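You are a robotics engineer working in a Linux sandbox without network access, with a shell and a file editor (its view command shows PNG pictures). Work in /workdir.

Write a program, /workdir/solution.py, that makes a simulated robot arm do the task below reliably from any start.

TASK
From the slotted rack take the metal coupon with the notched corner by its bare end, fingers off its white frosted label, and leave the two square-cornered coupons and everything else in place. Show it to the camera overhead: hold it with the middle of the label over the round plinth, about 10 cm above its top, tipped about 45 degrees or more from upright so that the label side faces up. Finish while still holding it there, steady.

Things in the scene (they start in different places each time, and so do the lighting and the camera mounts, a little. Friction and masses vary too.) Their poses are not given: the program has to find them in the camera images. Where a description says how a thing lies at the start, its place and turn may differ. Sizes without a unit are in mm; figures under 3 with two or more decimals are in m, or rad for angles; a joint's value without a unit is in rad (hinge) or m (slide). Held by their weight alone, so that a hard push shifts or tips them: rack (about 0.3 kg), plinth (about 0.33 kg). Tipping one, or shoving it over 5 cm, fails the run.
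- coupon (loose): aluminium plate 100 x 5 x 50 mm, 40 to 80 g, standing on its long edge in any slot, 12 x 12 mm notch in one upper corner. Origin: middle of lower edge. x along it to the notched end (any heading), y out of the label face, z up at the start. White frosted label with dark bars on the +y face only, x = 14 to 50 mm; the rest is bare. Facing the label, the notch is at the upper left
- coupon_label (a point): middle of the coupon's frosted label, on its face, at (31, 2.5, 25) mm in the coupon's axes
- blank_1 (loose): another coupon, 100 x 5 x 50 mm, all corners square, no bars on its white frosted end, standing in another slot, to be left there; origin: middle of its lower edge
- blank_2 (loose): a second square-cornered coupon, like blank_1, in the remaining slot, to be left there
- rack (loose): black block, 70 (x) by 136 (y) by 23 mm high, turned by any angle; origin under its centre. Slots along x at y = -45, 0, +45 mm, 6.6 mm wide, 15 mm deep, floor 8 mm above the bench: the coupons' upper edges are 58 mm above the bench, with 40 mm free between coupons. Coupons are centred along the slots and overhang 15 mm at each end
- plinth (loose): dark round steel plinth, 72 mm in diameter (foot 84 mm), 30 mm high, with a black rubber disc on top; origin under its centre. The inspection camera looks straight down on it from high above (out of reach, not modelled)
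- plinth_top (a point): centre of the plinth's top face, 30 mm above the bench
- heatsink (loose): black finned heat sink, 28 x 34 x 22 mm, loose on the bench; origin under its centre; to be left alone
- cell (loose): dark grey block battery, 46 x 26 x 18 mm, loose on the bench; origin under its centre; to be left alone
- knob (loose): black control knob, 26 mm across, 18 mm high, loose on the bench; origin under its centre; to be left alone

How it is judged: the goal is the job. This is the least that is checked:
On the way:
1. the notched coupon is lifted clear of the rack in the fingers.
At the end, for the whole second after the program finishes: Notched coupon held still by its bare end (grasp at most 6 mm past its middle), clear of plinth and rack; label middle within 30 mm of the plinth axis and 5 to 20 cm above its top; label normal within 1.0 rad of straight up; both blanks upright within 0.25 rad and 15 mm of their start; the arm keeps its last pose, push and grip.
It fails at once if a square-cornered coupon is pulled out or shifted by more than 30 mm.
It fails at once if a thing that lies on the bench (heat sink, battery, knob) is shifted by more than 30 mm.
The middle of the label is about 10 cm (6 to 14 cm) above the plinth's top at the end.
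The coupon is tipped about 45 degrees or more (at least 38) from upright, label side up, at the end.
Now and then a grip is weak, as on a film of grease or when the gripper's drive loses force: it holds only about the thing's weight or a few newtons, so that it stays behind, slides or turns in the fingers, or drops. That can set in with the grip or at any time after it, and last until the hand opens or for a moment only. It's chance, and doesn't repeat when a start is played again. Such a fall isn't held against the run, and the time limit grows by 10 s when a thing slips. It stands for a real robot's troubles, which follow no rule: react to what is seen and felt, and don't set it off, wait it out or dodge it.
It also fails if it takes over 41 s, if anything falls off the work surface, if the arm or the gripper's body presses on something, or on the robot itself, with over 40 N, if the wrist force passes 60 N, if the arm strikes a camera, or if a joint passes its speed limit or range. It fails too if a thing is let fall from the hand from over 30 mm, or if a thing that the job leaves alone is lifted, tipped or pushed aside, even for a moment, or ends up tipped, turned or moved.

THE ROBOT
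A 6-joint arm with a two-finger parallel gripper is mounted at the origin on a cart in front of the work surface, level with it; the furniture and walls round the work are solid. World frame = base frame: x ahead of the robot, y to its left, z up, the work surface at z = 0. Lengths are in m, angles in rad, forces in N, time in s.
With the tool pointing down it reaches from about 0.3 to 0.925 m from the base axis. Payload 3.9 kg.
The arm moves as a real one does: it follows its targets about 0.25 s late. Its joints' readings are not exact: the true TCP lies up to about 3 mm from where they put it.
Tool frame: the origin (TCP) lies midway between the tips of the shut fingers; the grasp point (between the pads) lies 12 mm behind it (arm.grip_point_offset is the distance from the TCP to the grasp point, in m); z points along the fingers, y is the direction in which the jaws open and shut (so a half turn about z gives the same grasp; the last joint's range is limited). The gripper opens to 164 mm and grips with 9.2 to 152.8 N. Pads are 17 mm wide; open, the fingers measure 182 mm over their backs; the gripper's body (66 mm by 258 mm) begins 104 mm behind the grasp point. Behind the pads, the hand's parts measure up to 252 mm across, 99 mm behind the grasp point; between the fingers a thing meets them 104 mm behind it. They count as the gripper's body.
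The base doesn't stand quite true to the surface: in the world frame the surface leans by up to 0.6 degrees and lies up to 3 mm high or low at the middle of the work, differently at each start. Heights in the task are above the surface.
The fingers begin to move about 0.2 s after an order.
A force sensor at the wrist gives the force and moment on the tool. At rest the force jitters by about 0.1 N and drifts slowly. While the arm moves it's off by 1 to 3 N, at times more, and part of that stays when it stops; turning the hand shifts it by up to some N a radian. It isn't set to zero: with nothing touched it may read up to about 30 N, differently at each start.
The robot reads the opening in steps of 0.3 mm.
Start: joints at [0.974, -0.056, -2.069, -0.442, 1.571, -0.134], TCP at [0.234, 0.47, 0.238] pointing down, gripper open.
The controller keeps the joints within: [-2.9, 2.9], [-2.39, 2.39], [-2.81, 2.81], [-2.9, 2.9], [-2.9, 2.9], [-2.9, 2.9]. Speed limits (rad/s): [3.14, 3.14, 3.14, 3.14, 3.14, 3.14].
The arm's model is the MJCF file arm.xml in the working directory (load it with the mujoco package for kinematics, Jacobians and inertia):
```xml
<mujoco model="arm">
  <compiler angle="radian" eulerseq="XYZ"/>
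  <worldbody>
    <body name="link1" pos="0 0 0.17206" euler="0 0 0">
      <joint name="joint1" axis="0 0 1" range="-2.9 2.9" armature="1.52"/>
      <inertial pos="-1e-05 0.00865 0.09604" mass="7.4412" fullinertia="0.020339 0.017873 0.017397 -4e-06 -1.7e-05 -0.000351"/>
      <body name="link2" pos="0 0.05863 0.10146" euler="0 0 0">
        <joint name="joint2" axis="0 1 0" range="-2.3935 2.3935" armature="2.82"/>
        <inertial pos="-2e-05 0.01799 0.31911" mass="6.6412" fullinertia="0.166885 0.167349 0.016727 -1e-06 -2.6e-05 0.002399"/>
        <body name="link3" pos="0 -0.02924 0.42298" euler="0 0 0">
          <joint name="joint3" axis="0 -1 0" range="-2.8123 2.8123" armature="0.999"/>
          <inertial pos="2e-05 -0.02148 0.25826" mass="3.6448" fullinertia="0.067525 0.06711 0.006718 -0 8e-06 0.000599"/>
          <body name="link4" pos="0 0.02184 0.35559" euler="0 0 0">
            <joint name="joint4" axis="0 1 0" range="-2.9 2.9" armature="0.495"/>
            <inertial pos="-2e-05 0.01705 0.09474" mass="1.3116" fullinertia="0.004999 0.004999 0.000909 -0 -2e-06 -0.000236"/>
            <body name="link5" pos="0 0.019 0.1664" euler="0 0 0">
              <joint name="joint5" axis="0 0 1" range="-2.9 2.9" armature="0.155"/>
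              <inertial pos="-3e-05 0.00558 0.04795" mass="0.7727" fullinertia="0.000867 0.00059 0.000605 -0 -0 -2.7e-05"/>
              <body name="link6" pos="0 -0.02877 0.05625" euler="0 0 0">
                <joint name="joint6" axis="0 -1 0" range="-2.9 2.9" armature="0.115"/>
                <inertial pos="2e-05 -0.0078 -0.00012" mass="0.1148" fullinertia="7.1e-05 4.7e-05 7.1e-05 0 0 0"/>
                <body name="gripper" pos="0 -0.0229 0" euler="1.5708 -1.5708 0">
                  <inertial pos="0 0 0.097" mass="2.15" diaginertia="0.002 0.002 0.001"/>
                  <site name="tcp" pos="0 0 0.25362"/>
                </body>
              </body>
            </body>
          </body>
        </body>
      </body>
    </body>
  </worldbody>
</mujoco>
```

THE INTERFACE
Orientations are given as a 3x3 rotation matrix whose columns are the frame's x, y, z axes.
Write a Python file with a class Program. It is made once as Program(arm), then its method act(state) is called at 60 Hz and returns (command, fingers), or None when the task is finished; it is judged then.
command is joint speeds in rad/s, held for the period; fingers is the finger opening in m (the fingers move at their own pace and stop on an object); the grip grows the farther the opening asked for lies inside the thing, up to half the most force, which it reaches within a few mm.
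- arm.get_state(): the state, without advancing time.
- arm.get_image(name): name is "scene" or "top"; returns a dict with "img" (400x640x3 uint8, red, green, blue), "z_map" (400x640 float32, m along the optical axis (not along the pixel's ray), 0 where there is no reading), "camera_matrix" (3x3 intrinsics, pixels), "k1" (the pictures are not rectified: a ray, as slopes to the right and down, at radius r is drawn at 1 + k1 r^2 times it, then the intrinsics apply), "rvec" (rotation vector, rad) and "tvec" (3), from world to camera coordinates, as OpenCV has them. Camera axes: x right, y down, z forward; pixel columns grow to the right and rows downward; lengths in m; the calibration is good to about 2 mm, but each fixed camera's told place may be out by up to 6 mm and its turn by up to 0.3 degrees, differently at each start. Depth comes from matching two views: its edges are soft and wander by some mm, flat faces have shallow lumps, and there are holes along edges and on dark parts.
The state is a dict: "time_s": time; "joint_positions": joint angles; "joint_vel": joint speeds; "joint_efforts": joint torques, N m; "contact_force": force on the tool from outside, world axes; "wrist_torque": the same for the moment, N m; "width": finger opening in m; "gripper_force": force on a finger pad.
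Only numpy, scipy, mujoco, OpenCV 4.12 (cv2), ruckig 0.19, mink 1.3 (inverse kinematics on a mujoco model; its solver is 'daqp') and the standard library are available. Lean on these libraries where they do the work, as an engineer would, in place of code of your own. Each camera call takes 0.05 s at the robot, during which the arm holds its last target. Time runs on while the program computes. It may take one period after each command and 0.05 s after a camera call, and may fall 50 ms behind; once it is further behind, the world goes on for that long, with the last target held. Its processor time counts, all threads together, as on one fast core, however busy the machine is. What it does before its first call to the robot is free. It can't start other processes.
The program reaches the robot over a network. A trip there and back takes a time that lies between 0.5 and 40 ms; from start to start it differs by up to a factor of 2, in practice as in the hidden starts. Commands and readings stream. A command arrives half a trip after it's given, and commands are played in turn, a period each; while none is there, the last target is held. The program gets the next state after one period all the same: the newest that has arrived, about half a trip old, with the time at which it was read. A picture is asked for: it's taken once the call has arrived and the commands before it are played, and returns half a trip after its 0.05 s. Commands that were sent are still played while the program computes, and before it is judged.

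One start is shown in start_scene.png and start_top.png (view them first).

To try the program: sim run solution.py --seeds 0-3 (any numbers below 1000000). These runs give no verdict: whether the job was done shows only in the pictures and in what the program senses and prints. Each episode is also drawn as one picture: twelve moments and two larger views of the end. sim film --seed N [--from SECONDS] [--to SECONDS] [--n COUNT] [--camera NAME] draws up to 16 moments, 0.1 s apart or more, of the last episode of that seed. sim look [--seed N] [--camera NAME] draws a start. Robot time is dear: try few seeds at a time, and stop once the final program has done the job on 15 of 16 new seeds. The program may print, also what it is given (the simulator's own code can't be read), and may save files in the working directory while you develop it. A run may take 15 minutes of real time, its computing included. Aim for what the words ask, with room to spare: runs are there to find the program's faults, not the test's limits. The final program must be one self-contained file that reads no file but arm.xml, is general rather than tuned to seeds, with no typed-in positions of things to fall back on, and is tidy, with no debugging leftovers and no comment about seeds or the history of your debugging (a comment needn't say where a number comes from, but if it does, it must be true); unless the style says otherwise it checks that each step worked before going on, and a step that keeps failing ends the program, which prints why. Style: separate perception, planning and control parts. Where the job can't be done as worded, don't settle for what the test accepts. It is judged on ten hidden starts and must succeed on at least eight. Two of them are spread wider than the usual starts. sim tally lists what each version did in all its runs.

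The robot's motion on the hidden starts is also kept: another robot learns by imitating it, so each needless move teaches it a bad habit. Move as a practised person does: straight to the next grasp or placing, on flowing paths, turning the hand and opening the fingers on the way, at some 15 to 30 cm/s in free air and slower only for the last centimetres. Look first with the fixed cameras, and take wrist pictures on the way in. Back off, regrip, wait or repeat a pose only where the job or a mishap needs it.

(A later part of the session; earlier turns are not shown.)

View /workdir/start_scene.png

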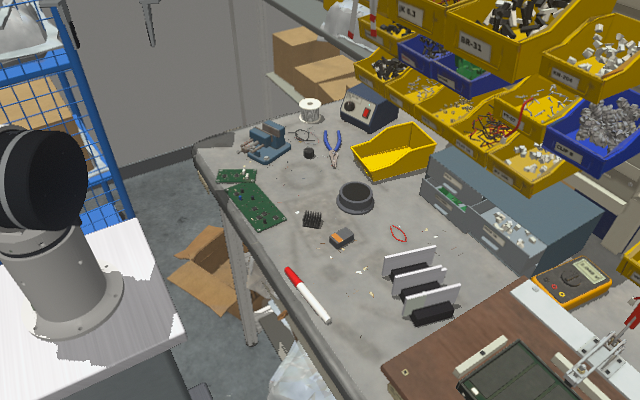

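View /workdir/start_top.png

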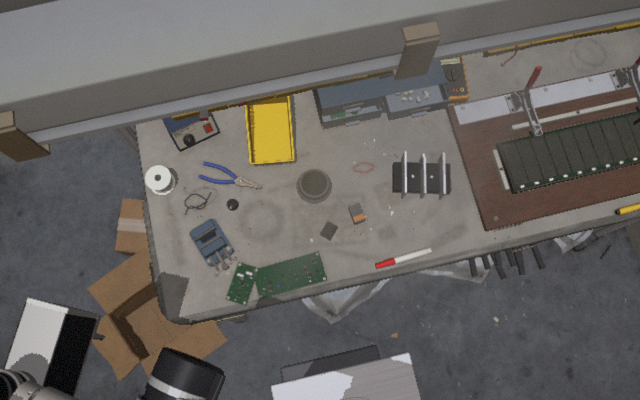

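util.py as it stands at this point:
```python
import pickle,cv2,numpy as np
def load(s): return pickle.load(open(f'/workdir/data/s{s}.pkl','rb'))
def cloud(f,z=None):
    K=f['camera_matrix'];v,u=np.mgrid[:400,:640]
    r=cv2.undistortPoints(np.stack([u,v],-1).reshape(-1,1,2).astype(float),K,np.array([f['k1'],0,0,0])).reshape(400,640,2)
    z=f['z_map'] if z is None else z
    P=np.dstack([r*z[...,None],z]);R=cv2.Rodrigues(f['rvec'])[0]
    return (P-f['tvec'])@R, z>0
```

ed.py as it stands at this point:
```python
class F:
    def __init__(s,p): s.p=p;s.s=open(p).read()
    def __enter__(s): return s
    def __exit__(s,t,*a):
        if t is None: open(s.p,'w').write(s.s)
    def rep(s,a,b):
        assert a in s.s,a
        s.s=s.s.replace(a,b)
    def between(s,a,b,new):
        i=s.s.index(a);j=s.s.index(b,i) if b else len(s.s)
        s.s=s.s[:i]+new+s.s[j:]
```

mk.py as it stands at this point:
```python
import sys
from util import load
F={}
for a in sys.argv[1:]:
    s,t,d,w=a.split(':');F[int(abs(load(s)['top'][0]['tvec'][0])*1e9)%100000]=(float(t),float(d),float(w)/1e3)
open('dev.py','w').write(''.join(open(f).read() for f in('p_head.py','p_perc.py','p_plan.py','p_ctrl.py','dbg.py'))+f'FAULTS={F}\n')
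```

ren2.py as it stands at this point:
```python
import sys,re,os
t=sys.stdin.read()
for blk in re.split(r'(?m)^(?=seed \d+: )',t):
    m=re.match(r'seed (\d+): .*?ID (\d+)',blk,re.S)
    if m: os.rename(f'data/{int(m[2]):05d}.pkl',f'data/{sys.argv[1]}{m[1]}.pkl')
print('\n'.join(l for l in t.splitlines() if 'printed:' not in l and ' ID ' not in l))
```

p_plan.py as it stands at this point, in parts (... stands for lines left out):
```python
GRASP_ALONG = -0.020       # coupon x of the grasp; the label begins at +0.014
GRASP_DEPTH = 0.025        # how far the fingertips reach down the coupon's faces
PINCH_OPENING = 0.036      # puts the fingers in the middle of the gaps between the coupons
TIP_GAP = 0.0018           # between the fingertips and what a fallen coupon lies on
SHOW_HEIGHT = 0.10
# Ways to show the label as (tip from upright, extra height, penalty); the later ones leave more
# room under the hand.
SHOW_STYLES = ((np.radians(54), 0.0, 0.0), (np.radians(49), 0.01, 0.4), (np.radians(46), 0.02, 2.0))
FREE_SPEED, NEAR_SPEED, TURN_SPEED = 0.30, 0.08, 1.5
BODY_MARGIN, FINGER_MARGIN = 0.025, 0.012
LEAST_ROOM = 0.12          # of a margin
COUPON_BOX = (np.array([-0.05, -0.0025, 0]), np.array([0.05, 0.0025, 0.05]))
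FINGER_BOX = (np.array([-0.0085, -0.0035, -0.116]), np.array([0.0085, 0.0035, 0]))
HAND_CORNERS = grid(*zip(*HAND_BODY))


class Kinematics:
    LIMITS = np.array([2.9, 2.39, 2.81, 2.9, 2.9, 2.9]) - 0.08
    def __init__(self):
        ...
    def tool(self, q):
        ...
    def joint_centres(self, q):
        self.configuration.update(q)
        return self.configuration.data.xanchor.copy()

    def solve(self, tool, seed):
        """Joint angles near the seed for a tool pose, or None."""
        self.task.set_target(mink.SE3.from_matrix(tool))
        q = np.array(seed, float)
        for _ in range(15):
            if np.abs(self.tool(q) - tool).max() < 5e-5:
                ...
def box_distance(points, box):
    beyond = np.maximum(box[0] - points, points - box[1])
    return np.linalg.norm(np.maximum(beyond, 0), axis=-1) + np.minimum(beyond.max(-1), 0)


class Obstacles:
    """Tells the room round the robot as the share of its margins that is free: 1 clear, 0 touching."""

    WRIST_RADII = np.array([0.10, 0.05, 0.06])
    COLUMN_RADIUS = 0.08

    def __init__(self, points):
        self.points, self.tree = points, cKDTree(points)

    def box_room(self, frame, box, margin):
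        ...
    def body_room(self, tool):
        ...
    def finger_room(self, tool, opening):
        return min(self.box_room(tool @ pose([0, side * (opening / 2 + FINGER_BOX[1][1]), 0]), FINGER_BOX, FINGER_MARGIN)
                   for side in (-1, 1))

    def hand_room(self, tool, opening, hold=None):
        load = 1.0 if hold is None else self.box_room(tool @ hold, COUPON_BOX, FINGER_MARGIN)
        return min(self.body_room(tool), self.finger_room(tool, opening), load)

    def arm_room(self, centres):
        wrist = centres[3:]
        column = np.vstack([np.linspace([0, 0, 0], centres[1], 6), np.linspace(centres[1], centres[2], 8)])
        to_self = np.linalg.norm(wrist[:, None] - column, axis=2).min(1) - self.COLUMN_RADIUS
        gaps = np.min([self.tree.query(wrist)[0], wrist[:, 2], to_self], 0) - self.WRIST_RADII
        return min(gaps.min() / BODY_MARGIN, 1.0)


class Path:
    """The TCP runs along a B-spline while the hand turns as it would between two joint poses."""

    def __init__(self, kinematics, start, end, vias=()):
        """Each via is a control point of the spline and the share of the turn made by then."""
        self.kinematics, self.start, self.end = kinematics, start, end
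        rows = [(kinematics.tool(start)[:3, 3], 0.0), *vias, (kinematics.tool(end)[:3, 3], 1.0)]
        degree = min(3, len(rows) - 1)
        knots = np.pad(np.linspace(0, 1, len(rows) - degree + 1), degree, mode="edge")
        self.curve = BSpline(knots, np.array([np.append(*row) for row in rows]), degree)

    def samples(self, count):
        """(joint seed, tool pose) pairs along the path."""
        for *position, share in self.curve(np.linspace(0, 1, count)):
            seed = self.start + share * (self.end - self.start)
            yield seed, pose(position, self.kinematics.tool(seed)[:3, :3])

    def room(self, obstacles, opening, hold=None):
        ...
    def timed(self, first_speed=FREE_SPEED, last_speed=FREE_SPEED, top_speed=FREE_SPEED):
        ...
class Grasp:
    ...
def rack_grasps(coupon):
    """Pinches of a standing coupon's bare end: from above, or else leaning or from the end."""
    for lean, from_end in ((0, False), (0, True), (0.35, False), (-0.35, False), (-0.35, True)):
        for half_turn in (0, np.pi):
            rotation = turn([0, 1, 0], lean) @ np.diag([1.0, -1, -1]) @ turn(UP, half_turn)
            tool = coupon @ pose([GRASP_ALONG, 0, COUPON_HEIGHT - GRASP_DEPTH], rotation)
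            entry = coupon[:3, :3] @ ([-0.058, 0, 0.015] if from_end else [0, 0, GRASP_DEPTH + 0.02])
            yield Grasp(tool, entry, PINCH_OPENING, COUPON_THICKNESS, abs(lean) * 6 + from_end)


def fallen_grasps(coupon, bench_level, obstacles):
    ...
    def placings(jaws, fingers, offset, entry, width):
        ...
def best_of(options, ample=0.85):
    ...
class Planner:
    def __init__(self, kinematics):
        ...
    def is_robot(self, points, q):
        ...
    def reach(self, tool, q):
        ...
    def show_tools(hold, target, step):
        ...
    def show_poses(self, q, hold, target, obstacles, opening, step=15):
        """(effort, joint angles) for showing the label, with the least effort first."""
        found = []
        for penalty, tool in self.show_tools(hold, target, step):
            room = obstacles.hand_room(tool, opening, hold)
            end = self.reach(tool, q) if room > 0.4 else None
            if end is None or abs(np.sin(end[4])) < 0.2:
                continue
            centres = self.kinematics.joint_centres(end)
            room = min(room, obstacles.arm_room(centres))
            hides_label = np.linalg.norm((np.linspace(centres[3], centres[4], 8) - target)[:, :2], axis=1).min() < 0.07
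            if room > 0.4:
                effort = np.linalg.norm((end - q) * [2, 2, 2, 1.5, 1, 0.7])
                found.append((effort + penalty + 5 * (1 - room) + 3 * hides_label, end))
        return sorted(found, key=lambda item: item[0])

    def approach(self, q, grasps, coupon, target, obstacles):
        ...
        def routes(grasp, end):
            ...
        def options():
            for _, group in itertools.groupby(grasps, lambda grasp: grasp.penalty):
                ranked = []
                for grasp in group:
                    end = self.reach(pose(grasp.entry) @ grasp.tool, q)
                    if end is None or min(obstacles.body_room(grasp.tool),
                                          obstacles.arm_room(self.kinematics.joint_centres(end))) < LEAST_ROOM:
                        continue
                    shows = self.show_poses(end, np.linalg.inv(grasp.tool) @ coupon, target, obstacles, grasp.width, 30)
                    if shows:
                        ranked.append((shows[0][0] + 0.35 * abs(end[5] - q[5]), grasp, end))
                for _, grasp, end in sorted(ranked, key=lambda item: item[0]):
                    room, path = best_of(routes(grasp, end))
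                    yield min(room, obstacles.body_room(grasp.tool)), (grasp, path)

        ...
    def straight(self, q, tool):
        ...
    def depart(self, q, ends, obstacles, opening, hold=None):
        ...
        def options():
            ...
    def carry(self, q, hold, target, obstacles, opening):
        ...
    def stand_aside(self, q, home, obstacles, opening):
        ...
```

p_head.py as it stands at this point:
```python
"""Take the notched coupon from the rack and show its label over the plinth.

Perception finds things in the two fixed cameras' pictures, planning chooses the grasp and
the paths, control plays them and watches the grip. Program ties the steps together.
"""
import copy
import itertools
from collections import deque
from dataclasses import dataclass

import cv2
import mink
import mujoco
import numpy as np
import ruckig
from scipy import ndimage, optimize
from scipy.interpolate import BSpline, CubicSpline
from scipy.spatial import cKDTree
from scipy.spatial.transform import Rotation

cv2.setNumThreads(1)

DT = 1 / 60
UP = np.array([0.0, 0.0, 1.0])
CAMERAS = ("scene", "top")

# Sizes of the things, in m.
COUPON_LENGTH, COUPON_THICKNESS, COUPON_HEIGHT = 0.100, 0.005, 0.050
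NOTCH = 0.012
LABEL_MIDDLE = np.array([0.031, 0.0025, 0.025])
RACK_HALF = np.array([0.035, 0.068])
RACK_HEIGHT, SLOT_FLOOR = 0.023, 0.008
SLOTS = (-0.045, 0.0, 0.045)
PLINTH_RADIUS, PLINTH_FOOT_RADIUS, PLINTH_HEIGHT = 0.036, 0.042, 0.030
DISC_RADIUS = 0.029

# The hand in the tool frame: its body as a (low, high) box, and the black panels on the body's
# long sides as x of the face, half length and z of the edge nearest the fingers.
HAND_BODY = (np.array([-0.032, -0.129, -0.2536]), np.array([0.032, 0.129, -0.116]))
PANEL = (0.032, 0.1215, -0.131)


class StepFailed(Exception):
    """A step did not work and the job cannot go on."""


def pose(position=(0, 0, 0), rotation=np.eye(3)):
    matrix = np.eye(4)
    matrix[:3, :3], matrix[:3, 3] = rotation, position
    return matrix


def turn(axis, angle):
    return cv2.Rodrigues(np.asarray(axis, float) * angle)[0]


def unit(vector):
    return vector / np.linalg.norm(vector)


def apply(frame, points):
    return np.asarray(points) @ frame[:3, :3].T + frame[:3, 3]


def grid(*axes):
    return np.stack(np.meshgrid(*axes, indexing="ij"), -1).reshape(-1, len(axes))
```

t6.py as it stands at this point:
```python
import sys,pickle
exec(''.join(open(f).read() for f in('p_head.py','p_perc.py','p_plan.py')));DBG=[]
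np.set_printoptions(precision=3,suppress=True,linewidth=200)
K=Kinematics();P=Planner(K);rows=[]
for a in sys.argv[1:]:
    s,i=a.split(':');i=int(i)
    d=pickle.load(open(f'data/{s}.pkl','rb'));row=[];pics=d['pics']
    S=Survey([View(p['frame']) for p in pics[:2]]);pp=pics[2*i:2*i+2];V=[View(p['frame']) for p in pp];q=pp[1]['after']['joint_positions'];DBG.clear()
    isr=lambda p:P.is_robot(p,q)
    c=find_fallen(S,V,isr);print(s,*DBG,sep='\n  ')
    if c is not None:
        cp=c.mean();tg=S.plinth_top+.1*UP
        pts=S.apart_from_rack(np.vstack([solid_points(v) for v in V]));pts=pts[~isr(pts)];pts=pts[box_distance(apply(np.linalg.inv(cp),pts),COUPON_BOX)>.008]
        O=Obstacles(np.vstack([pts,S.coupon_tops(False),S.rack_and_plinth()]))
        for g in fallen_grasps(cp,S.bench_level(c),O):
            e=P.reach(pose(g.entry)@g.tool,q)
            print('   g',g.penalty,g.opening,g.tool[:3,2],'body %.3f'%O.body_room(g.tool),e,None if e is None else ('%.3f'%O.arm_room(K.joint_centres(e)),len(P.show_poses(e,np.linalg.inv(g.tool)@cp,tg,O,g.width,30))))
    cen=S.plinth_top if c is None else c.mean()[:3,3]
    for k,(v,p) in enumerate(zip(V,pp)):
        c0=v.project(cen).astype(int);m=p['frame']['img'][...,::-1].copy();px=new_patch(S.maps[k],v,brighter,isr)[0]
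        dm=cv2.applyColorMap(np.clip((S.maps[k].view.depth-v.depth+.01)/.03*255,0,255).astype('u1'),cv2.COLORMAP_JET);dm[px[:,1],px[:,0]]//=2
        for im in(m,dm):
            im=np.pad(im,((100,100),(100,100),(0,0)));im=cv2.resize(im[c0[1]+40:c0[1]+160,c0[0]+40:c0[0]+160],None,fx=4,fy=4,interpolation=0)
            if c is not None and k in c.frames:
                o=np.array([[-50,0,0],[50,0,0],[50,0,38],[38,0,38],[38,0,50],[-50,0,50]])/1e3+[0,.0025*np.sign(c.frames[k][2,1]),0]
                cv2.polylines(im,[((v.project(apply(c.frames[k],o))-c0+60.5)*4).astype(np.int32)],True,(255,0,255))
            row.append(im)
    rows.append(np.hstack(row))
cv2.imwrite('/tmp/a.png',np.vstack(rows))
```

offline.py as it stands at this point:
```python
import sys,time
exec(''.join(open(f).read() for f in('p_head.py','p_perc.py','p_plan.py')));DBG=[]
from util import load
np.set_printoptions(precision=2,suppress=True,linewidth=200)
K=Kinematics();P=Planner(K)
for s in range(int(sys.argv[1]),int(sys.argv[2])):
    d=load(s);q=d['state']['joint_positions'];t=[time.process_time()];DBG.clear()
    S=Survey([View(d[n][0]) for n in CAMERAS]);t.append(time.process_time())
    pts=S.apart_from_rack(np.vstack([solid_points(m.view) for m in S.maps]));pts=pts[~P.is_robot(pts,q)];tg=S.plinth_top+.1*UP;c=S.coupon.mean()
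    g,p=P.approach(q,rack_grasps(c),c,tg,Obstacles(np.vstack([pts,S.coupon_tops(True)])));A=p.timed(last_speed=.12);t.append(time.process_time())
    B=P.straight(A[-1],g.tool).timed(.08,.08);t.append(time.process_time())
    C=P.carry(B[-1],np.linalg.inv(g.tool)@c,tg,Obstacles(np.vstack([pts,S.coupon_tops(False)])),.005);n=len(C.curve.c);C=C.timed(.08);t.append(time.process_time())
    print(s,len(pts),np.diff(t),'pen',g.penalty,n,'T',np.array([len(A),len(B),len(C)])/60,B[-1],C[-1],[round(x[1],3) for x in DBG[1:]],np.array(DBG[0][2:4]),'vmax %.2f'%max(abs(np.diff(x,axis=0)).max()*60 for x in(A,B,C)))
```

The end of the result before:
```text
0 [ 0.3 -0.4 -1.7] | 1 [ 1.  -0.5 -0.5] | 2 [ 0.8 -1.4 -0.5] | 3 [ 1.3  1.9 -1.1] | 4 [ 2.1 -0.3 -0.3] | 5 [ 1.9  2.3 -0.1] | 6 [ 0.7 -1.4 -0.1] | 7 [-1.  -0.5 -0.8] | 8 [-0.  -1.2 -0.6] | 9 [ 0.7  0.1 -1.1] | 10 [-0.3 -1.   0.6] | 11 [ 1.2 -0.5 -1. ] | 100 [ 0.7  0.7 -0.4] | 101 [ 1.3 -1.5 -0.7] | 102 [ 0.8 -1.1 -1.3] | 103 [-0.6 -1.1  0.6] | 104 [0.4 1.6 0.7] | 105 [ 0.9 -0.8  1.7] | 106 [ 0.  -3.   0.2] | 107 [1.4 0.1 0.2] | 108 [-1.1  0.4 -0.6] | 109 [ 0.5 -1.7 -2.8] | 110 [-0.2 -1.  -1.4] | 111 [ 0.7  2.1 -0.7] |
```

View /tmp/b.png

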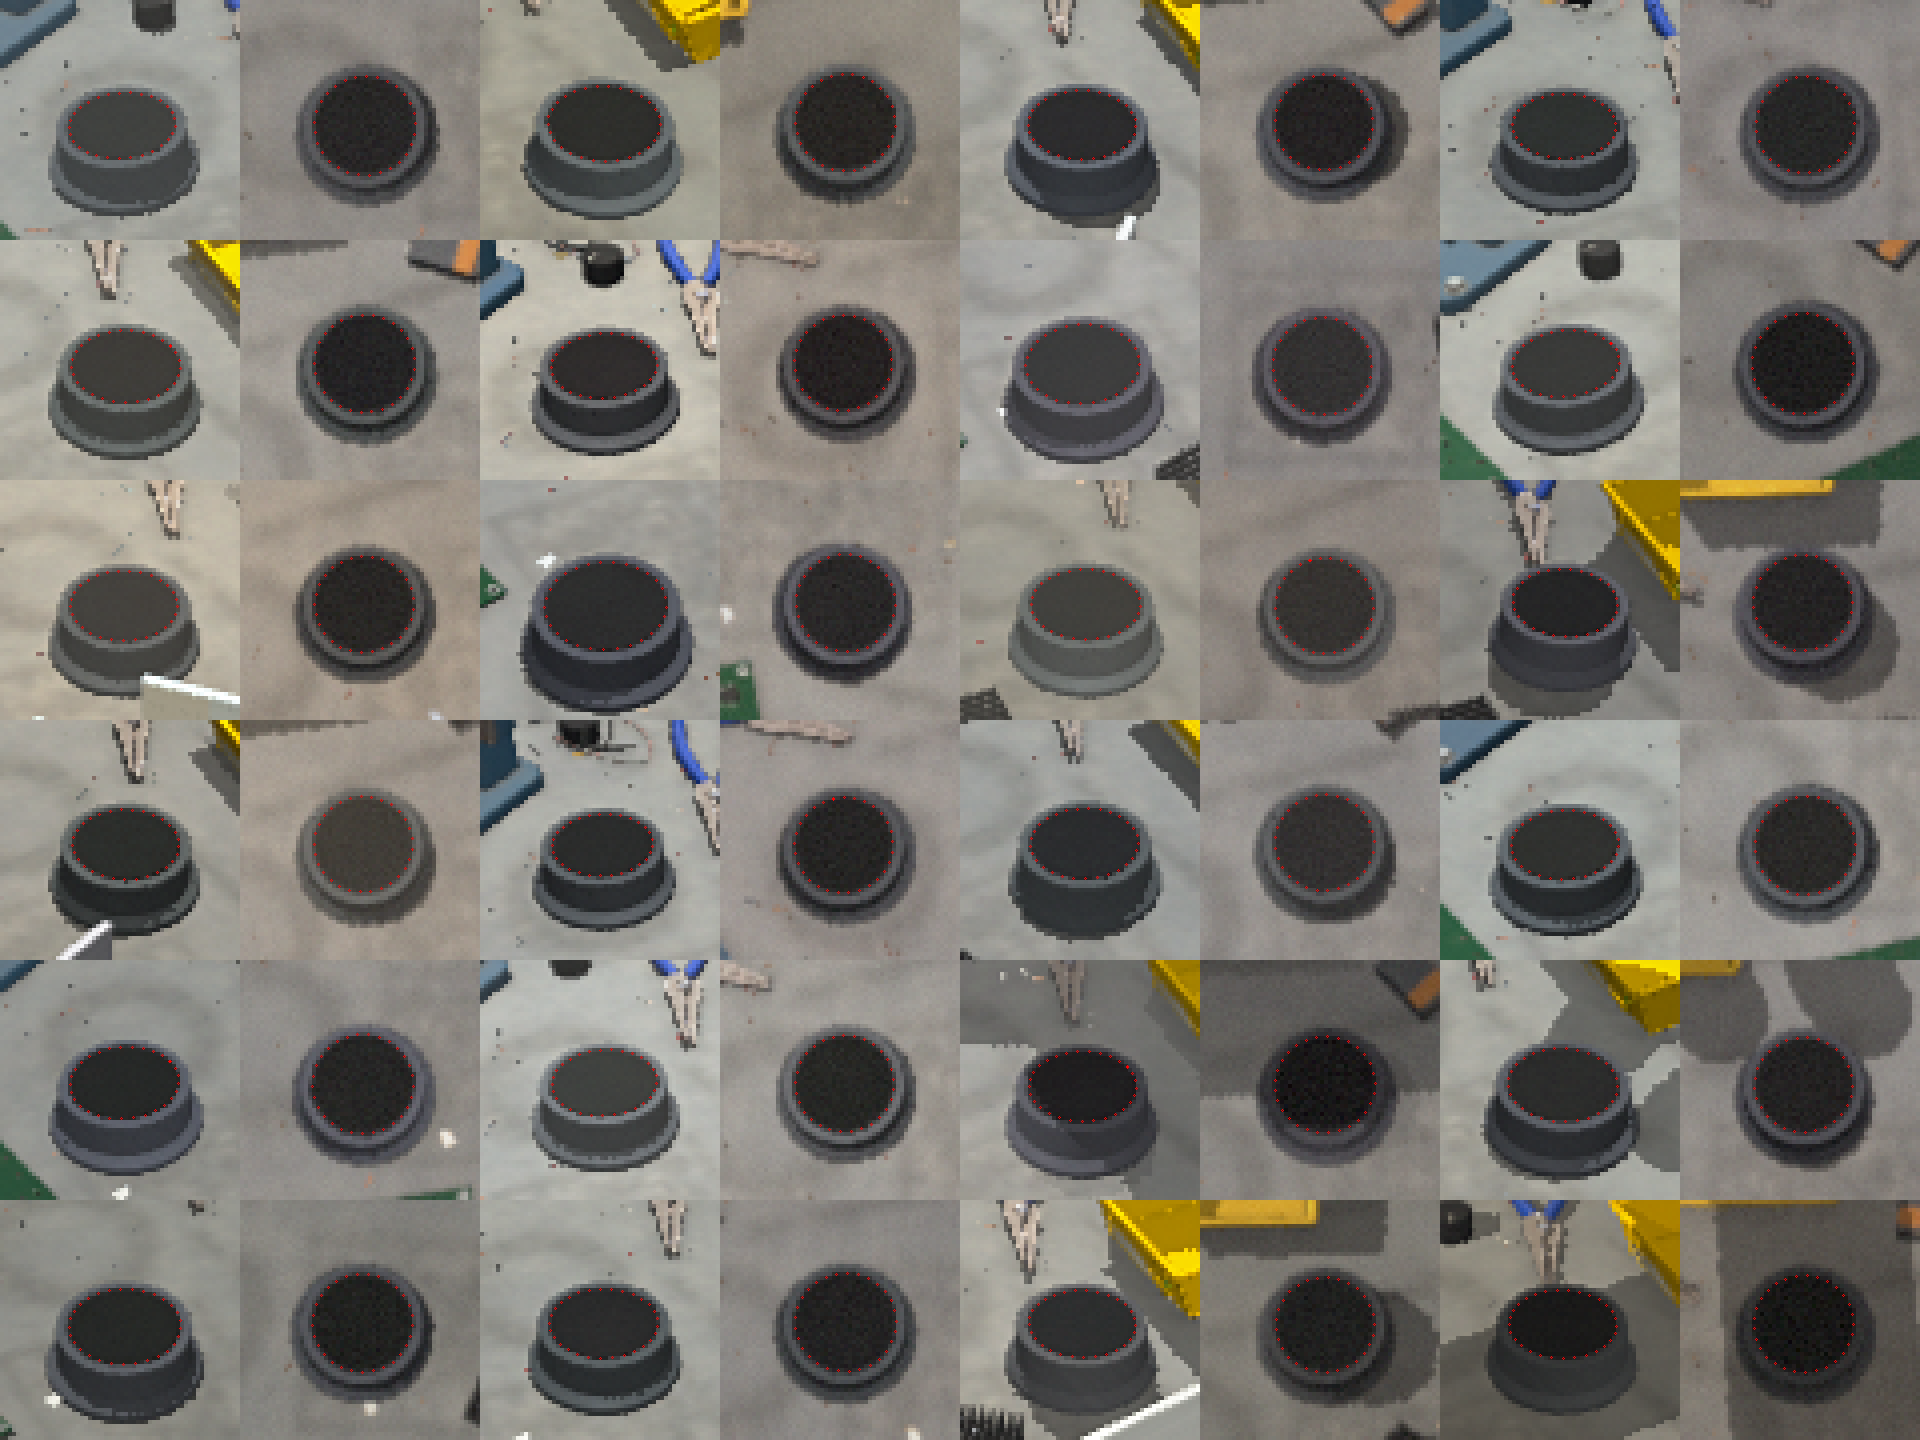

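```bash
cd /workdir; cat > t12.py <<'E'
import sys,time
exec(''.join(open(f).read() for f in('p_head.py','p_perc.py','p_plan.py')));DBG=[]
from util import load
np.set_printoptions(precision=3,suppress=True,linewidth=200)
K=Kinematics();P=Planner(K);rng=np.random.default_rng(0)
R=[];
for s in [*range(12),*range(100,120)]:
    d=load(s);S=Survey([View(d[n][0]) for n in CAMERAS]);R.append([*S.rack.mean()[:2,3],*S.plinth_top[:2]])
print(np.min(R,0),np.max(R,0))
d=load(9);q=d['state']['joint_positions'];S=Survey([View(d[n][0]) for n in CAMERAS])
pts=S.apart_from_rack(np.vstack([solid_points(m.view) for m in S.maps]));pts=pts[~P.is_robot(pts,q)]
pts=pts[~((pts[:,2]<.04)&(pts[:,0]<.64)&(abs(pts[:,1]+.1)<.25))]
n=bad=0;pen=[]
while n<300:
    r=np.array([rng.uniform(.42,.62),rng.uniform(-.31,-.07),0]);pl=np.array([rng.uniform(.41,.60),rng.uniform(-.11,.11),.03])
    if np.linalg.norm((r-pl)[:2])<.125: continue
    n+=1;rack=pose(r,turn(UP,rng.uniform(0,6.28)));S.rack=Sighting({0:rack});S.slot=rng.integers(3);c=rack@pose([0,SLOTS[S.slot],.008]);DBG.clear();tg=pl+.1*UP
    t=time.process_time()
    try:
        g,p=P.approach(q,rack_grasps(c),c,tg,Obstacles(np.vstack([pts,S.coupon_tops(True)])));A=p.timed(last_speed=.12)
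        B=P.straight(A[-1],g.tool).timed(.08,.08);O=Obstacles(np.vstack([pts,S.coupon_tops(False)]))
        C=P.carry(B[-1],np.linalg.inv(g.tool)@c,tg,O,.005).timed(.08);pen.append(round(g.penalty,1))
        ar=min(O.arm_room(K.joint_centres(x)) for x in np.vstack([A,B,C])[::8])
        if min(x[1] for x in DBG)<.4 or ar<.3 or len(C)>220: print('tight',c[:2,3],c[:2,1],pl[:2],np.array([x[1] for x in DBG]),'arm %.2f'%ar,len(C)/60,'cpu %.2f'%(time.process_time()-t))
    except StepFailed as e:
        bad+=1;print('FAIL',e,'rack',r[:2],c[:2,3],c[:2,1],pl[:2],np.array([x[1] for x in DBG]))
print(bad,np.unique(pen,return_counts=True))
E
OMP_NUM_THREADS=1 python t12.py
```

```text
[ 0.454 -0.295  0.444 -0.069] [ 0.587 -0.108  0.571  0.111]
tight [ 0.577 -0.255] [-0.988  0.152] [0.456 0.085] [0.994 1.   ] arm -0.41 2.433333333333333 cpu 0.14
tight [ 0.578 -0.288] [0.935 0.355] [ 0.52  -0.067] [0.855 1.   ] arm -0.45 2.3333333333333335 cpu 0.15
tight [ 0.614 -0.104] [ 0.953 -0.302] [0.5  0.08] [0.41  0.391] arm -0.16 2.8 cpu 0.20
tight [ 0.445 -0.086] [0.606 0.795] [0.54  0.071] [1. 1.] arm 0.08 1.85 cpu 0.08
FAIL there is no free way to the coupon rack [ 0.618 -0.088] [ 0.661 -0.103] [ 0.943 -0.334] [0.439 0.02 ] [-inf]
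tight [ 0.418 -0.103] [0.9   0.436] [0.441 0.077] [1. 1.] arm -0.47 2.2333333333333334 cpu 0.14
tight [ 0.588 -0.193] [-0.831  0.557] [ 0.5   -0.053] [1. 1.] arm -0.39 2.3833333333333333 cpu 0.16
tight [ 0.436 -0.1  ] [-0.076  0.997] [ 0.589 -0.052] [1. 1.] arm -0.13 1.8333333333333333 cpu 0.10
tight [ 0.566 -0.186] [-0.913  0.407] [0.557 0.   ] [0.94 1.  ] arm -0.62 2.5833333333333335 cpu 0.14
tight [ 0.553 -0.152] [ 0.996 -0.091] [0.426 0.018] [0.876 1.   ] arm -0.62 2.966666666666667 cpu 0.18
tight [ 0.578 -0.265] [-0.038 -0.999] [ 0.47  -0.027] [1. 1.] arm 0.26 2.033333333333333 cpu 0.14
tight [ 0.38  -0.123] [-0.949  0.317] [ 0.486 -0.   ] [1. 1.] arm -0.18 2.066666666666667 cpu 0.13
tight [ 0.638 -0.151] [ 0.666 -0.746] [ 0.433 -0.083] [0.596 0.596] arm -0.06 2.15 cpu 0.22
FAIL there is no free way to the coupon rack [ 0.617 -0.114] [ 0.662 -0.112] [-0.999 -0.05 ] [0.434 0.077] [-inf]
tight [ 0.617 -0.187] [-0.709  0.705] [ 0.45  -0.081] [1. 1.] arm -0.06 2.283333333333333 cpu 0.17
FAIL there is no free way to the coupon rack [ 0.602 -0.213] [ 0.646 -0.22 ] [-0.989  0.149] [0.566 0.087] [-inf]
FAIL there is no free way to the coupon rack [ 0.589 -0.309] [ 0.629 -0.288] [-0.887 -0.462] [0.537 0.059] [-inf]
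tight [ 0.602 -0.239] [-0.792 -0.611] [0.491 0.015] [0.906 1.   ] arm -0.64 2.25 cpu 0.31
FAIL there is no free way to the coupon rack [ 0.613 -0.185] [ 0.654 -0.166] [0.907 0.422] [0.551 0.007] [-inf]
FAIL there is no free way to the coupon rack [ 0.608 -0.283] [ 0.653 -0.287] [-0.996  0.087] [ 0.556 -0.106] [-inf]
tight [ 0.629 -0.228] [-0.953  0.304] [0.574 0.054] [0.326 0.235] arm 1.00 2.216666666666667 cpu 0.24
FAIL there is no free way on from the grasp rack [ 0.617 -0.292] [ 0.651 -0.321] [-0.755  0.656] [ 0.415 -0.063] [ 1.    -0.192]
tight [ 0.397 -0.124] [ 0.546 -0.838] [ 0.523 -0.087] [1. 1.] arm -0.12 1.9166666666666667 cpu 0.11
FAIL a path leaves the arm's reach rack [ 0.597 -0.23 ] [ 0.597 -0.23 ] [-0.952 -0.306] [0.536 0.015] [0.779]
tight [ 0.575 -0.292] [ 0.981 -0.196] [ 0.432 -0.004] [0.956 0.898] arm -0.35 2.7 cpu 0.16
tight [ 0.42  -0.136] [0.641 0.767] [0.506 0.1  ] [1. 1.] arm -0.30 2.0 cpu 0.09
FAIL a path leaves the arm's reach rack [ 0.604 -0.139] [ 0.604 -0.139] [-0.893 -0.449] [0.473 0.094] [1.]
tight [ 0.6   -0.155] [ 0.922 -0.387] [0.487 0.093] [0.953 1.   ] arm -0.42 2.8666666666666667 cpu 0.31
FAIL there is no free way to the coupon rack [ 0.603 -0.265] [ 0.646 -0.252] [-0.959 -0.284] [ 0.58  -0.076] [-inf]
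FAIL there is no free way to the coupon rack [ 0.612 -0.281] [ 0.648 -0.307] [ 0.816 -0.578] [0.482 0.002] [-0.271]
tight [ 0.618 -0.266] [ 0.36  -0.933] [0.462 0.051] [1.   0.76] arm 0.02 3.066666666666667 cpu 0.19
FAIL there is no free way to the coupon rack [ 0.617 -0.153] [ 0.66  -0.139] [0.951 0.309] [0.463 0.01 ] [-inf]
FAIL there is no free way to the coupon rack [ 0.61  -0.305] [ 0.641 -0.271] [-0.676 -0.737] [ 0.529 -0.106] [-0.161]
FAIL there is no free way on from the grasp rack [ 0.615 -0.283] [ 0.641 -0.246] [-0.559 -0.829] [ 0.503 -0.103] [ 0.156 -0.125]
FAIL there is no free way to the coupon rack [ 0.611 -0.26 ] [ 0.651 -0.24 ] [-0.892 -0.453] [ 0.493 -0.073] [-inf]
15 (array([0. , 1. , 2.1]), array([251,  16,  18]))
```

```bash
cd /workdir; python - <<'E'
from ed import F
with F('p_plan.py') as f:
    f.rep('''        return self.configuration.data.xanchor.copy()
''','''        return self.configuration.data.xanchor.copy()

    def wrist_balls(self, q):
        """Centres of balls that cover joint 4 with its motor, and the link out to joint 6."""
        centres = self.joint_centres(q)
        motor = centres[3] - 0.08 * self.configuration.data.xaxis[3]
        return np.vstack([motor, np.linspace(centres[3], centres[4], 3), centres[5]])
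''')
    f.rep("np.array([0.10, 0.05, 0.06])","np.array([0.07, 0.07, 0.05, 0.05, 0.06])")
    f.rep('''    def arm_room(self, centres):
        wrist = centres[3:]
''','''    def arm_room(self, kinematics, q):
        centres, wrist = kinematics.joint_centres(q), kinematics.wrist_balls(q)
''')
    f.rep('''            centres = self.kinematics.joint_centres(end)
            room = min(room, obstacles.arm_room(centres))
            hides_label = np.linalg.norm((np.linspace(centres[3], centres[4], 8) - target)[:, :2], axis=1).min() < 0.07
''','''            room = min(room, obstacles.arm_room(self.kinematics, end))
            hides_label = np.linalg.norm((self.kinematics.wrist_balls(end)[:3] - target)[:, :2], axis=1).min() < 0.08
''')
    f.rep("obstacles.arm_room(self.kinematics.joint_centres(end))","obstacles.arm_room(self.kinematics, end)")
    f.between('    def samples(self','        lengths =','''        self.shares, self.tools = [], []
        for *position, share in curve(np.linspace(0, 1, 33)):
            self.shares.append(share)
            self.tools.append(pose(position, kinematics.tool(start + share * (end - start))[:3, :3]))

    @cached_property
    def joints(self):
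        """Joint angles along the path, or None if the arm cannot follow it."""
        joints = [self.start]
        for advance, tool in zip(np.diff(self.shares), self.tools[1:]):
            seed = joints[-1] + advance * (self.end - self.start)
            q = self.kinematics.solve(tool, seed)
            if q is None or np.abs(q - seed).max() > 0.6:
                return None
            joints.append(q)
        return np.array(joints)

    def room(self, obstacles, opening, hold=None):
        room = min(obstacles.hand_room(tool, opening, hold) for tool in self.tools)
        if self.joints is None:
            return -np.inf
        return min(room, *(obstacles.arm_room(self.kinematics, q) for q in self.joints[::2]))

    def timed(self, first_speed=FREE_SPEED, last_speed=FREE_SPEED, top_speed=FREE_SPEED):
        """Joint targets, one per period, from rest to rest."""
        if self.joints is None:
            raise StepFailed("a path leaves the arm's reach")
        joints, positions = self.joints, np.array(self.tools)[:, :3, 3]
''')
    f.rep('''        self.curve = BSpline(knots, np.array([np.append(*row) for row in rows]), degree)

''','''        curve = BSpline(knots, np.array([np.append(*row) for row in rows]), degree)
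''')
    f.rep('''        room = min(obstacles.hand_room(tool, opening, hold) for tool in self.tools)
        if self.joints is None:
            return -np.inf
''','''        room = min(obstacles.hand_room(tool, opening, hold) for tool in self.tools)
        if room < -0.1 or self.joints is None:
            return -np.inf
''')
    f.rep("(-0.35, False), (-0.35, True)):","(-0.35, False), (-0.35, True), (0.6, False), (-0.6, False)):")
    f.rep("    for lean, from_end in ((0, False), (0, True), (0.35, False), (-0.35, False), (-0.35, True), (0.6, False), (-0.6, False)):","    ways = ((0, False), (0, True), (0.35, False), (-0.35, False), (-0.35, True), (0.6, False), (-0.6, False))\n    for penalty, (lean, from_end) in enumerate(ways):")
    f.rep("abs(lean) * 6 + from_end","penalty")
with F('p_head.py') as f: f.rep("from dataclasses import dataclass\n","from dataclasses import dataclass\nfrom functools import cached_property\n")
with F('t12.py') as f: f.rep("O.arm_room(K.joint_centres(x))","O.arm_room(K,x)")
with F('t6.py') as f: f.rep("O.arm_room(K.joint_centres(e))","O.arm_room(K,e)")
with F('offline.py') as f: f.rep("n=len(C.curve.c);","n=0;")
E
OMP_NUM_THREADS=1 python t12.py; OMP_NUM_THREADS=1 python offline.py 0 12 | sed 's/np.float64//g'
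```

```text
[ 0.454 -0.295  0.444 -0.069] [ 0.587 -0.108  0.571  0.111]
tight [ 0.614 -0.104] [ 0.953 -0.302] [0.5  0.08] [0.41  0.383] arm 1.00 2.6666666666666665 cpu 0.39
FAIL there is no free way to the coupon rack [ 0.618 -0.088] [ 0.661 -0.103] [ 0.943 -0.334] [0.439 0.02 ] [-inf]
tight [ 0.38  -0.123] [-0.949  0.317] [ 0.486 -0.   ] [0.852 0.286] arm 0.29 2.033333333333333 cpu 0.45
FAIL there is no free way to the coupon rack [ 0.617 -0.114] [ 0.662 -0.112] [-0.999 -0.05 ] [0.434 0.077] [-inf]
tight [ 0.41 -0.09] [0.92  0.391] [ 0.585 -0.046] [1.    0.395] arm 0.40 1.9 cpu 0.24
FAIL there is no free way to the coupon rack [ 0.602 -0.213] [ 0.646 -0.22 ] [-0.989  0.149] [0.566 0.087] [-inf]
tight [ 0.629 -0.288] [-0.887 -0.462] [0.537 0.059] [0.301 0.338] arm 0.91 2.5166666666666666 cpu 0.28
tight [ 0.575 -0.085] [0.996 0.084] [0.474 0.058] [0.906 0.342] arm 1.00 2.783333333333333 cpu 0.37
tight [ 0.654 -0.166] [0.907 0.422] [0.551 0.007] [0.13 0.13] arm 1.00 2.2333333333333334 cpu 0.27
FAIL there is no free way to the coupon rack [ 0.608 -0.283] [ 0.653 -0.287] [-0.996  0.087] [ 0.556 -0.106] [-inf]
tight [ 0.629 -0.228] [-0.953  0.304] [0.574 0.054] [0.326 0.198] arm 1.00 2.216666666666667 cpu 0.44
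FAIL there is no free way on from the grasp rack [ 0.617 -0.292] [ 0.651 -0.321] [-0.755  0.656] [ 0.415 -0.063] [  1. -inf]
FAIL there is no free way to the coupon rack [ 0.603 -0.265] [ 0.646 -0.252] [-0.959 -0.284] [ 0.58  -0.076] [-inf]
FAIL there is no free way to the coupon rack [ 0.612 -0.281] [ 0.648 -0.307] [ 0.816 -0.578] [0.482 0.002] [-inf]
FAIL there is no free way to the coupon rack [ 0.617 -0.153] [ 0.66  -0.139] [0.951 0.309] [0.463 0.01 ] [-inf]
FAIL there is no free way to the coupon rack [ 0.61  -0.305] [ 0.641 -0.271] [-0.676 -0.737] [ 0.529 -0.106] [-inf]
FAIL there is no free way on from the grasp rack [ 0.615 -0.283] [ 0.641 -0.246] [-0.559 -0.829] [ 0.503 -0.103] [0.245  -inf]
FAIL there is no free way to the coupon rack [ 0.611 -0.26 ] [ 0.651 -0.24 ] [-0.892 -0.453] [ 0.493 -0.073] [-inf]
11 (array([0, 1, 2, 3, 5, 6]), array([241,  21,  19,   4,   3,   1]))
0 4793 [0.45 0.09 0.   0.06] pen 0 0 T [3.3  0.95 2.15] [-0.47  0.44 -2.2  -1.07  1.57 -1.08] [ 0.46  0.4  -2.39 -1.29  0.72 -0.09] [(1.0), (1.0)] [ 181.82 -118.01] vmax 1.00
1 4347 [0.6  0.06 0.   0.05] pen 0 0 T [3.53 0.95 2.13] [-0.64  0.47 -2.19 -1.09  1.57 -0.25] [ 0.26  0.56 -2.2  -1.19  0.63 -0.01] [(1.0), (1.0)] [ 227.74 -165.96] vmax 0.98
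2 4652 [0.46 0.08 0.   0.06] pen 0 0 T [3.28 0.95 2.02] [-0.46  0.46 -2.2  -1.09  1.57 -1.16] [ 0.32  0.67 -2.36 -1.73  0.66 -0.33] [(1.0), (0.996)] [146.66 -98.18] vmax 1.36
3 4267 [0.46 0.08 0.   0.06] pen 0 0 T [3.48 0.95 2.35] [-0.59  0.49 -2.17 -1.09  1.57 -1.02] [-0.52  0.12 -2.55 -0.76  2.47 -0.43] [(1.0), (1.0)] [ 118.64 -131.45] vmax 0.88
4 4499 [0.45 0.08 0.   0.08] pen 0 0 T [3.45 0.95 2.1 ] [-0.5   0.51 -2.06 -1.    1.57 -0.8 ] [ 0.35  0.65 -2.35 -1.66  0.65 -0.3 ] [(1.0), (0.977)] [ 196.03 -123.92] vmax 1.24
5 4618 [0.45 0.18 0.   0.09] pen 1 0 T [3.03 1.05 2.37] [-0.4   0.53 -2.08 -1.04  1.57  0.7 ] [-0.5   0.15 -2.53 -0.79  2.47 -0.4 ] [(1.0), (1.0)] [ 199.17 -191.26] vmax 1.47
6 4971 [0.44 0.06 0.   0.06] pen 0 0 T [3.13 0.95 1.85] [-0.34  0.47 -2.15 -1.05  1.57 -0.05] [-0.75  0.03 -2.37 -0.26  2.37 -0.73] [(1.0), (1.0)] [ 108.94 -131.76] vmax 1.32
7 4586 [0.45 0.09 0.   0.06] pen 0 0 T [2.93 0.95 2.4 ] [-0.31  0.36 -2.41 -1.2   1.57  1.36] [-0.59 -0.03 -2.58 -0.56  2.44 -0.53] [(1.0), (1.0)] [ 166.26 -117.52] vmax 1.48
8 4811 [0.44 0.08 0.   0.06] pen 0 0 T [3.1  0.95 2.57] [-0.5   0.33 -2.48 -1.23  1.57  0.44] [-0.62  0.11 -2.41 -0.5   2.43  2.57] [(1.0), (1.0)] [ 112.68 -141.92] vmax 1.48
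9 4657 [0.46 0.1  0.   0.1 ] pen 0 0 T [3.45 0.95 1.88] [-0.56  0.49 -2.12 -1.05  1.57  0.97] [ 0.21  0.31 -2.3  -0.76  0.66  0.35] [(1.0), (0.988)] [ 183.37 -204.68] vmax 1.33
10 4615 [0.44 0.4  0.   0.18] pen 2 0 T [3.33 0.95 2.67] [-0.56  0.55 -1.98 -0.85  1.91  1.26] [-0.6   0.16 -2.42 -0.57  2.44 -0.54] [(0.606), (0.709)] [ 153.1  -135.18] vmax 1.28
11 4641 [0.45 0.08 0.   0.05] pen 0 0 T [2.87 0.95 1.98] [-0.36  0.31 -2.54 -1.28  1.57 -0.87] [ 0.37  0.67 -2.28 -1.58  0.64 -0.26] [(1.0), (1.0)] [  91.87 -137.93] vmax 1.29
```

```bash
cd /workdir; python - <<'E'
from ed import F
with F('p_plan.py') as f:
    f.between("        gaps = np.min(","\n\nclass Path","""        to_things = np.minimum(self.tree.query(wrist)[0], wrist[:, 2])
        return min((to_self - self.WRIST_RADII).min() / SELF_MARGIN,
                   (to_things - self.WRIST_RADII).min() / BODY_MARGIN, 1.0)
""")
    f.rep("BODY_MARGIN, FINGER_MARGIN = 0.025, 0.012","BODY_MARGIN, FINGER_MARGIN, SELF_MARGIN = 0.025, 0.012, 0.045")
E
OMP_NUM_THREADS=1 python t12.py | tail -1; python mk.py 1:1.4:0.5:9 5:1.7:0.5:9 9:1.3:0.5:9 8:1.5:0.5:9; sim run dev.py --seeds 1,5,8,9 | python ren2.py f
```

```text
11 (array([0, 1, 2, 3, 5, 6]), array([237,  22,  21,   5,   3,   1]))
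seed 1: ran (12.12 s, 0.72 s of it while the program computed)
  peaks (forces smoothed over 0.04 s; joint_speed as a share of its limit): {'wrist_N': 3.53, 'joint_speed': 0.3}
    Attempt 1: the coupon slipped out of the fingers.
    Stopped: there is no free way to the coupon.
    notch (1, 1) 227.86329691567286 -167.26192997760802 (np.float32(0.8567211), np.float32(0.93194044))
    approach room 1.0
    corr [ 0.18 -0.35  3.58] [False, False] 0
    depart room 1.0
    fault (1.4, 0.5, 0.009)
    depart room 1.0
    patch 652 [ 0.64 -0.06  0.  ] [0. 0. 1.] [49.59 99.02]
    fit 0.81134385
    patch 756 [ 0.64 -0.05  0.  ] [0. 0. 1.] [ 50.97 100.72]
    fit 0.79753923
    marks [0.99 0.03 0.3  0.04]
    found False [ 0.66 -0.07 -0.  ] [-0.51 -0.86 -0.  ] [-0. -0.  1.] [0, 1]
    approach room -inf
    end w 35.9 f 0.0 q [ 0.54 -0.06 -2.08 -0.44  1.54 -0.01]
seed 5: ran (31.51 s, 1.9 s of it while the program computed)
  peaks (forces smoothed over 0.04 s; joint_speed as a share of its limit): {'wrist_N': 6.64, 'joint_speed': 0.46}
    Attempt 1: the coupon slipped out of the fingers.
    Attempt 2: the coupon slipped out of the fingers.
    Attempt 3: the coupon slipped out of the fingers.
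    Stopped: there is no free way on from the grasp.
    notch (0, -1) 198.17661109243136 -189.26631382283963 (np.float32(0.8845065), np.float32(0.93618226))
    approach room 1.0
    corr [-1.27  2.79  4.82] [False, False] 1
    depart room 1.0
    fault (1.7, 0.5, 0.009)
    depart room 1.0
    patch 754 [0.39 0.08 0.01] [0. 0. 1.] [103.52  52.52]
    fit 0.84150827
    patch 936 [ 0.39  0.08 -0.  ] [0. 0. 1.] [104.03  54.8 ]
    fit 0.8644145
    marks [ 0.55  0.05 -0.27  0.6 ]
    found False [ 0.37  0.07 -0.  ] [ 0.33 -0.94 -0.  ] [ 0.  0. -1.] [0, 1]
    approach room 0.9957382960669565
    corr [-1.25  3.56  3.52] [False, False] 1
    depart room 0.6318840455173863
    depart room 1.0
    patch 754 [0.39 0.08 0.01] [0. 0. 1.] [104.61  52.47]
    fit 0.8428502
    patch 929 [ 0.39  0.08 -0.  ] [0. 0. 1.] [103.23  54.46]
    fit 0.86383474
    marks [ 0.57  0.04 -0.27  0.6 ]
    found False [ 0.37  0.07 -0.  ] [ 0.33 -0.94  0.  ] [-0. -0. -1.] [0, 1]
    approach room 0.9442015524450615
    corr [-1.27  3.56  3.58] [False, False] 1
    depart room 0.6472779851358922
    depart room 1.0
    patch 748 [0.39 0.08 0.01] [0. 0. 1.] [103.48  52.14]
    fit 0.846473
    patch 936 [ 0.39  0.08 -0.  ] [0. 0. 1.] [104.09  53.76]
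    fit 0.8584909
    marks [ 0.57  0.04 -0.27  0.6 ]
    found False [ 0.37  0.07 -0.  ] [ 0.33 -0.94 -0.  ] [-0.  0. -1.] [0, 1]
    approach room 0.9516639612173209
    corr [-1.34  3.63  3.62] [False, False] 1
    depart room -0.06912374036522466
    end w 74.0 f 0.0 q [-0.4   0.36 -2.34 -0.43  2.19 -2.54]
seed 8: ran (11.7 s, 0.68 s of it while the program computed)
  peaks (forces smoothed over 0.04 s; joint_speed as a share of its limit): {'wrist_N': 2.19, 'joint_speed': 0.47}
    Attempt 1: the coupon slipped out of the fingers.
    Stopped: there is no free way to the coupon.
    notch (2, 1) 112.9745512681962 -141.86423519291816 (np.float32(0.8813466), np.float32(0.95585275))
    approach room 1.0
    corr [-2.37  2.93  0.13] [False, False] 0
    depart room 1.0
    fault (1.5, 0.5, 0.009)
    depart room 1.0
    patch 794 [ 0.44 -0.05  0.01] [0. 0. 1.] [ 50.02 100.08]
    fit 0.68757164
    patch 845 [ 0.44 -0.05  0.  ] [0. 0. 1.] [ 50.38 100.87]
    fit 0.71905535
    marks [-0.29  0.02 -0.28  0.6 ]
    found False [ 0.46 -0.06  0.  ] [ 0.76  0.66 -0.  ] [-0. -0. -1.] [0, 1]
    approach room -inf
    end w 35.9 f 0.0 q [ 0.55 -0.08 -2.08 -0.41  1.6   1.87]
seed 9: ran (23.84 s, 1.48 s of it while the program computed)
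  peaks (forces smoothed over 0.04 s; joint_speed as a share of its limit): {'wrist_N': 39.07, 'joint_speed': 0.4}
    Attempt 1: the coupon slipped out of the fingers.
    Attempt 2: the coupon slipped out of the fingers.
    Stopped: there is no free way on from the grasp.
    notch (1, 1) 184.33990031606908 -208.53805698170498 (np.float32(0.9135893), np.float32(0.9412015))
    approach room 1.0
    corr [-1.58  1.02  0.83] [False, False] 0
    depart room 1.0
    fault (1.3, 0.5, 0.009)
    depart room 1.0
    patch 942 [ 0.49 -0.14  0.01] [0. 0. 1.] [49.49 99.91]
    fit 0.8118798
    patch 785 [ 0.51 -0.14  0.  ] [0. 0. 1.] [ 52.13 100.83]
    fit 0.7819899
    marks [ 0.94  0.6  -0.29  0.03]
    found False [ 0.52 -0.16  0.  ] [-0.47 -0.88  0.  ] [-0.  0.  1.] [0, 1]
    approach room 1.0
    corr [-2.61  0.95  0.76] [False, False] 0
    depart room 0.2910603045131502
    depart room 0.7671301922405003
    patch 912 [ 0.5  -0.14  0.01] [0. 0. 1.] [50.2  99.86]
    fit 0.68974817
    patch 754 [ 0.51 -0.14  0.  ] [0. 0. 1.] [ 50.73 100.22]
    fit 0.75287324
    marks [ 1.03  0.6  -0.29  0.02]
    found False [ 0.52 -0.16  0.  ] [-0.53 -0.85  0.  ] [ 0. -0.  1.] [0, 1]
    approach room 1.0
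    corr [-2.87  0.48  1.03] [False, False] 0
    depart room -inf
    end w 74.0 f 0.0 q [-0.37  0.47 -2.36 -1.26  1.57  1.75]
seed 1 drawn, picture: /workdir/pics/film_67_1.png
seed 5 drawn, picture: /workdir/pics/film_67_5.png
seed 8 drawn, picture: /workdir/pics/film_67_8.png
seed 9 drawn, picture: /workdir/pics/film_67_9.png
4 run
```

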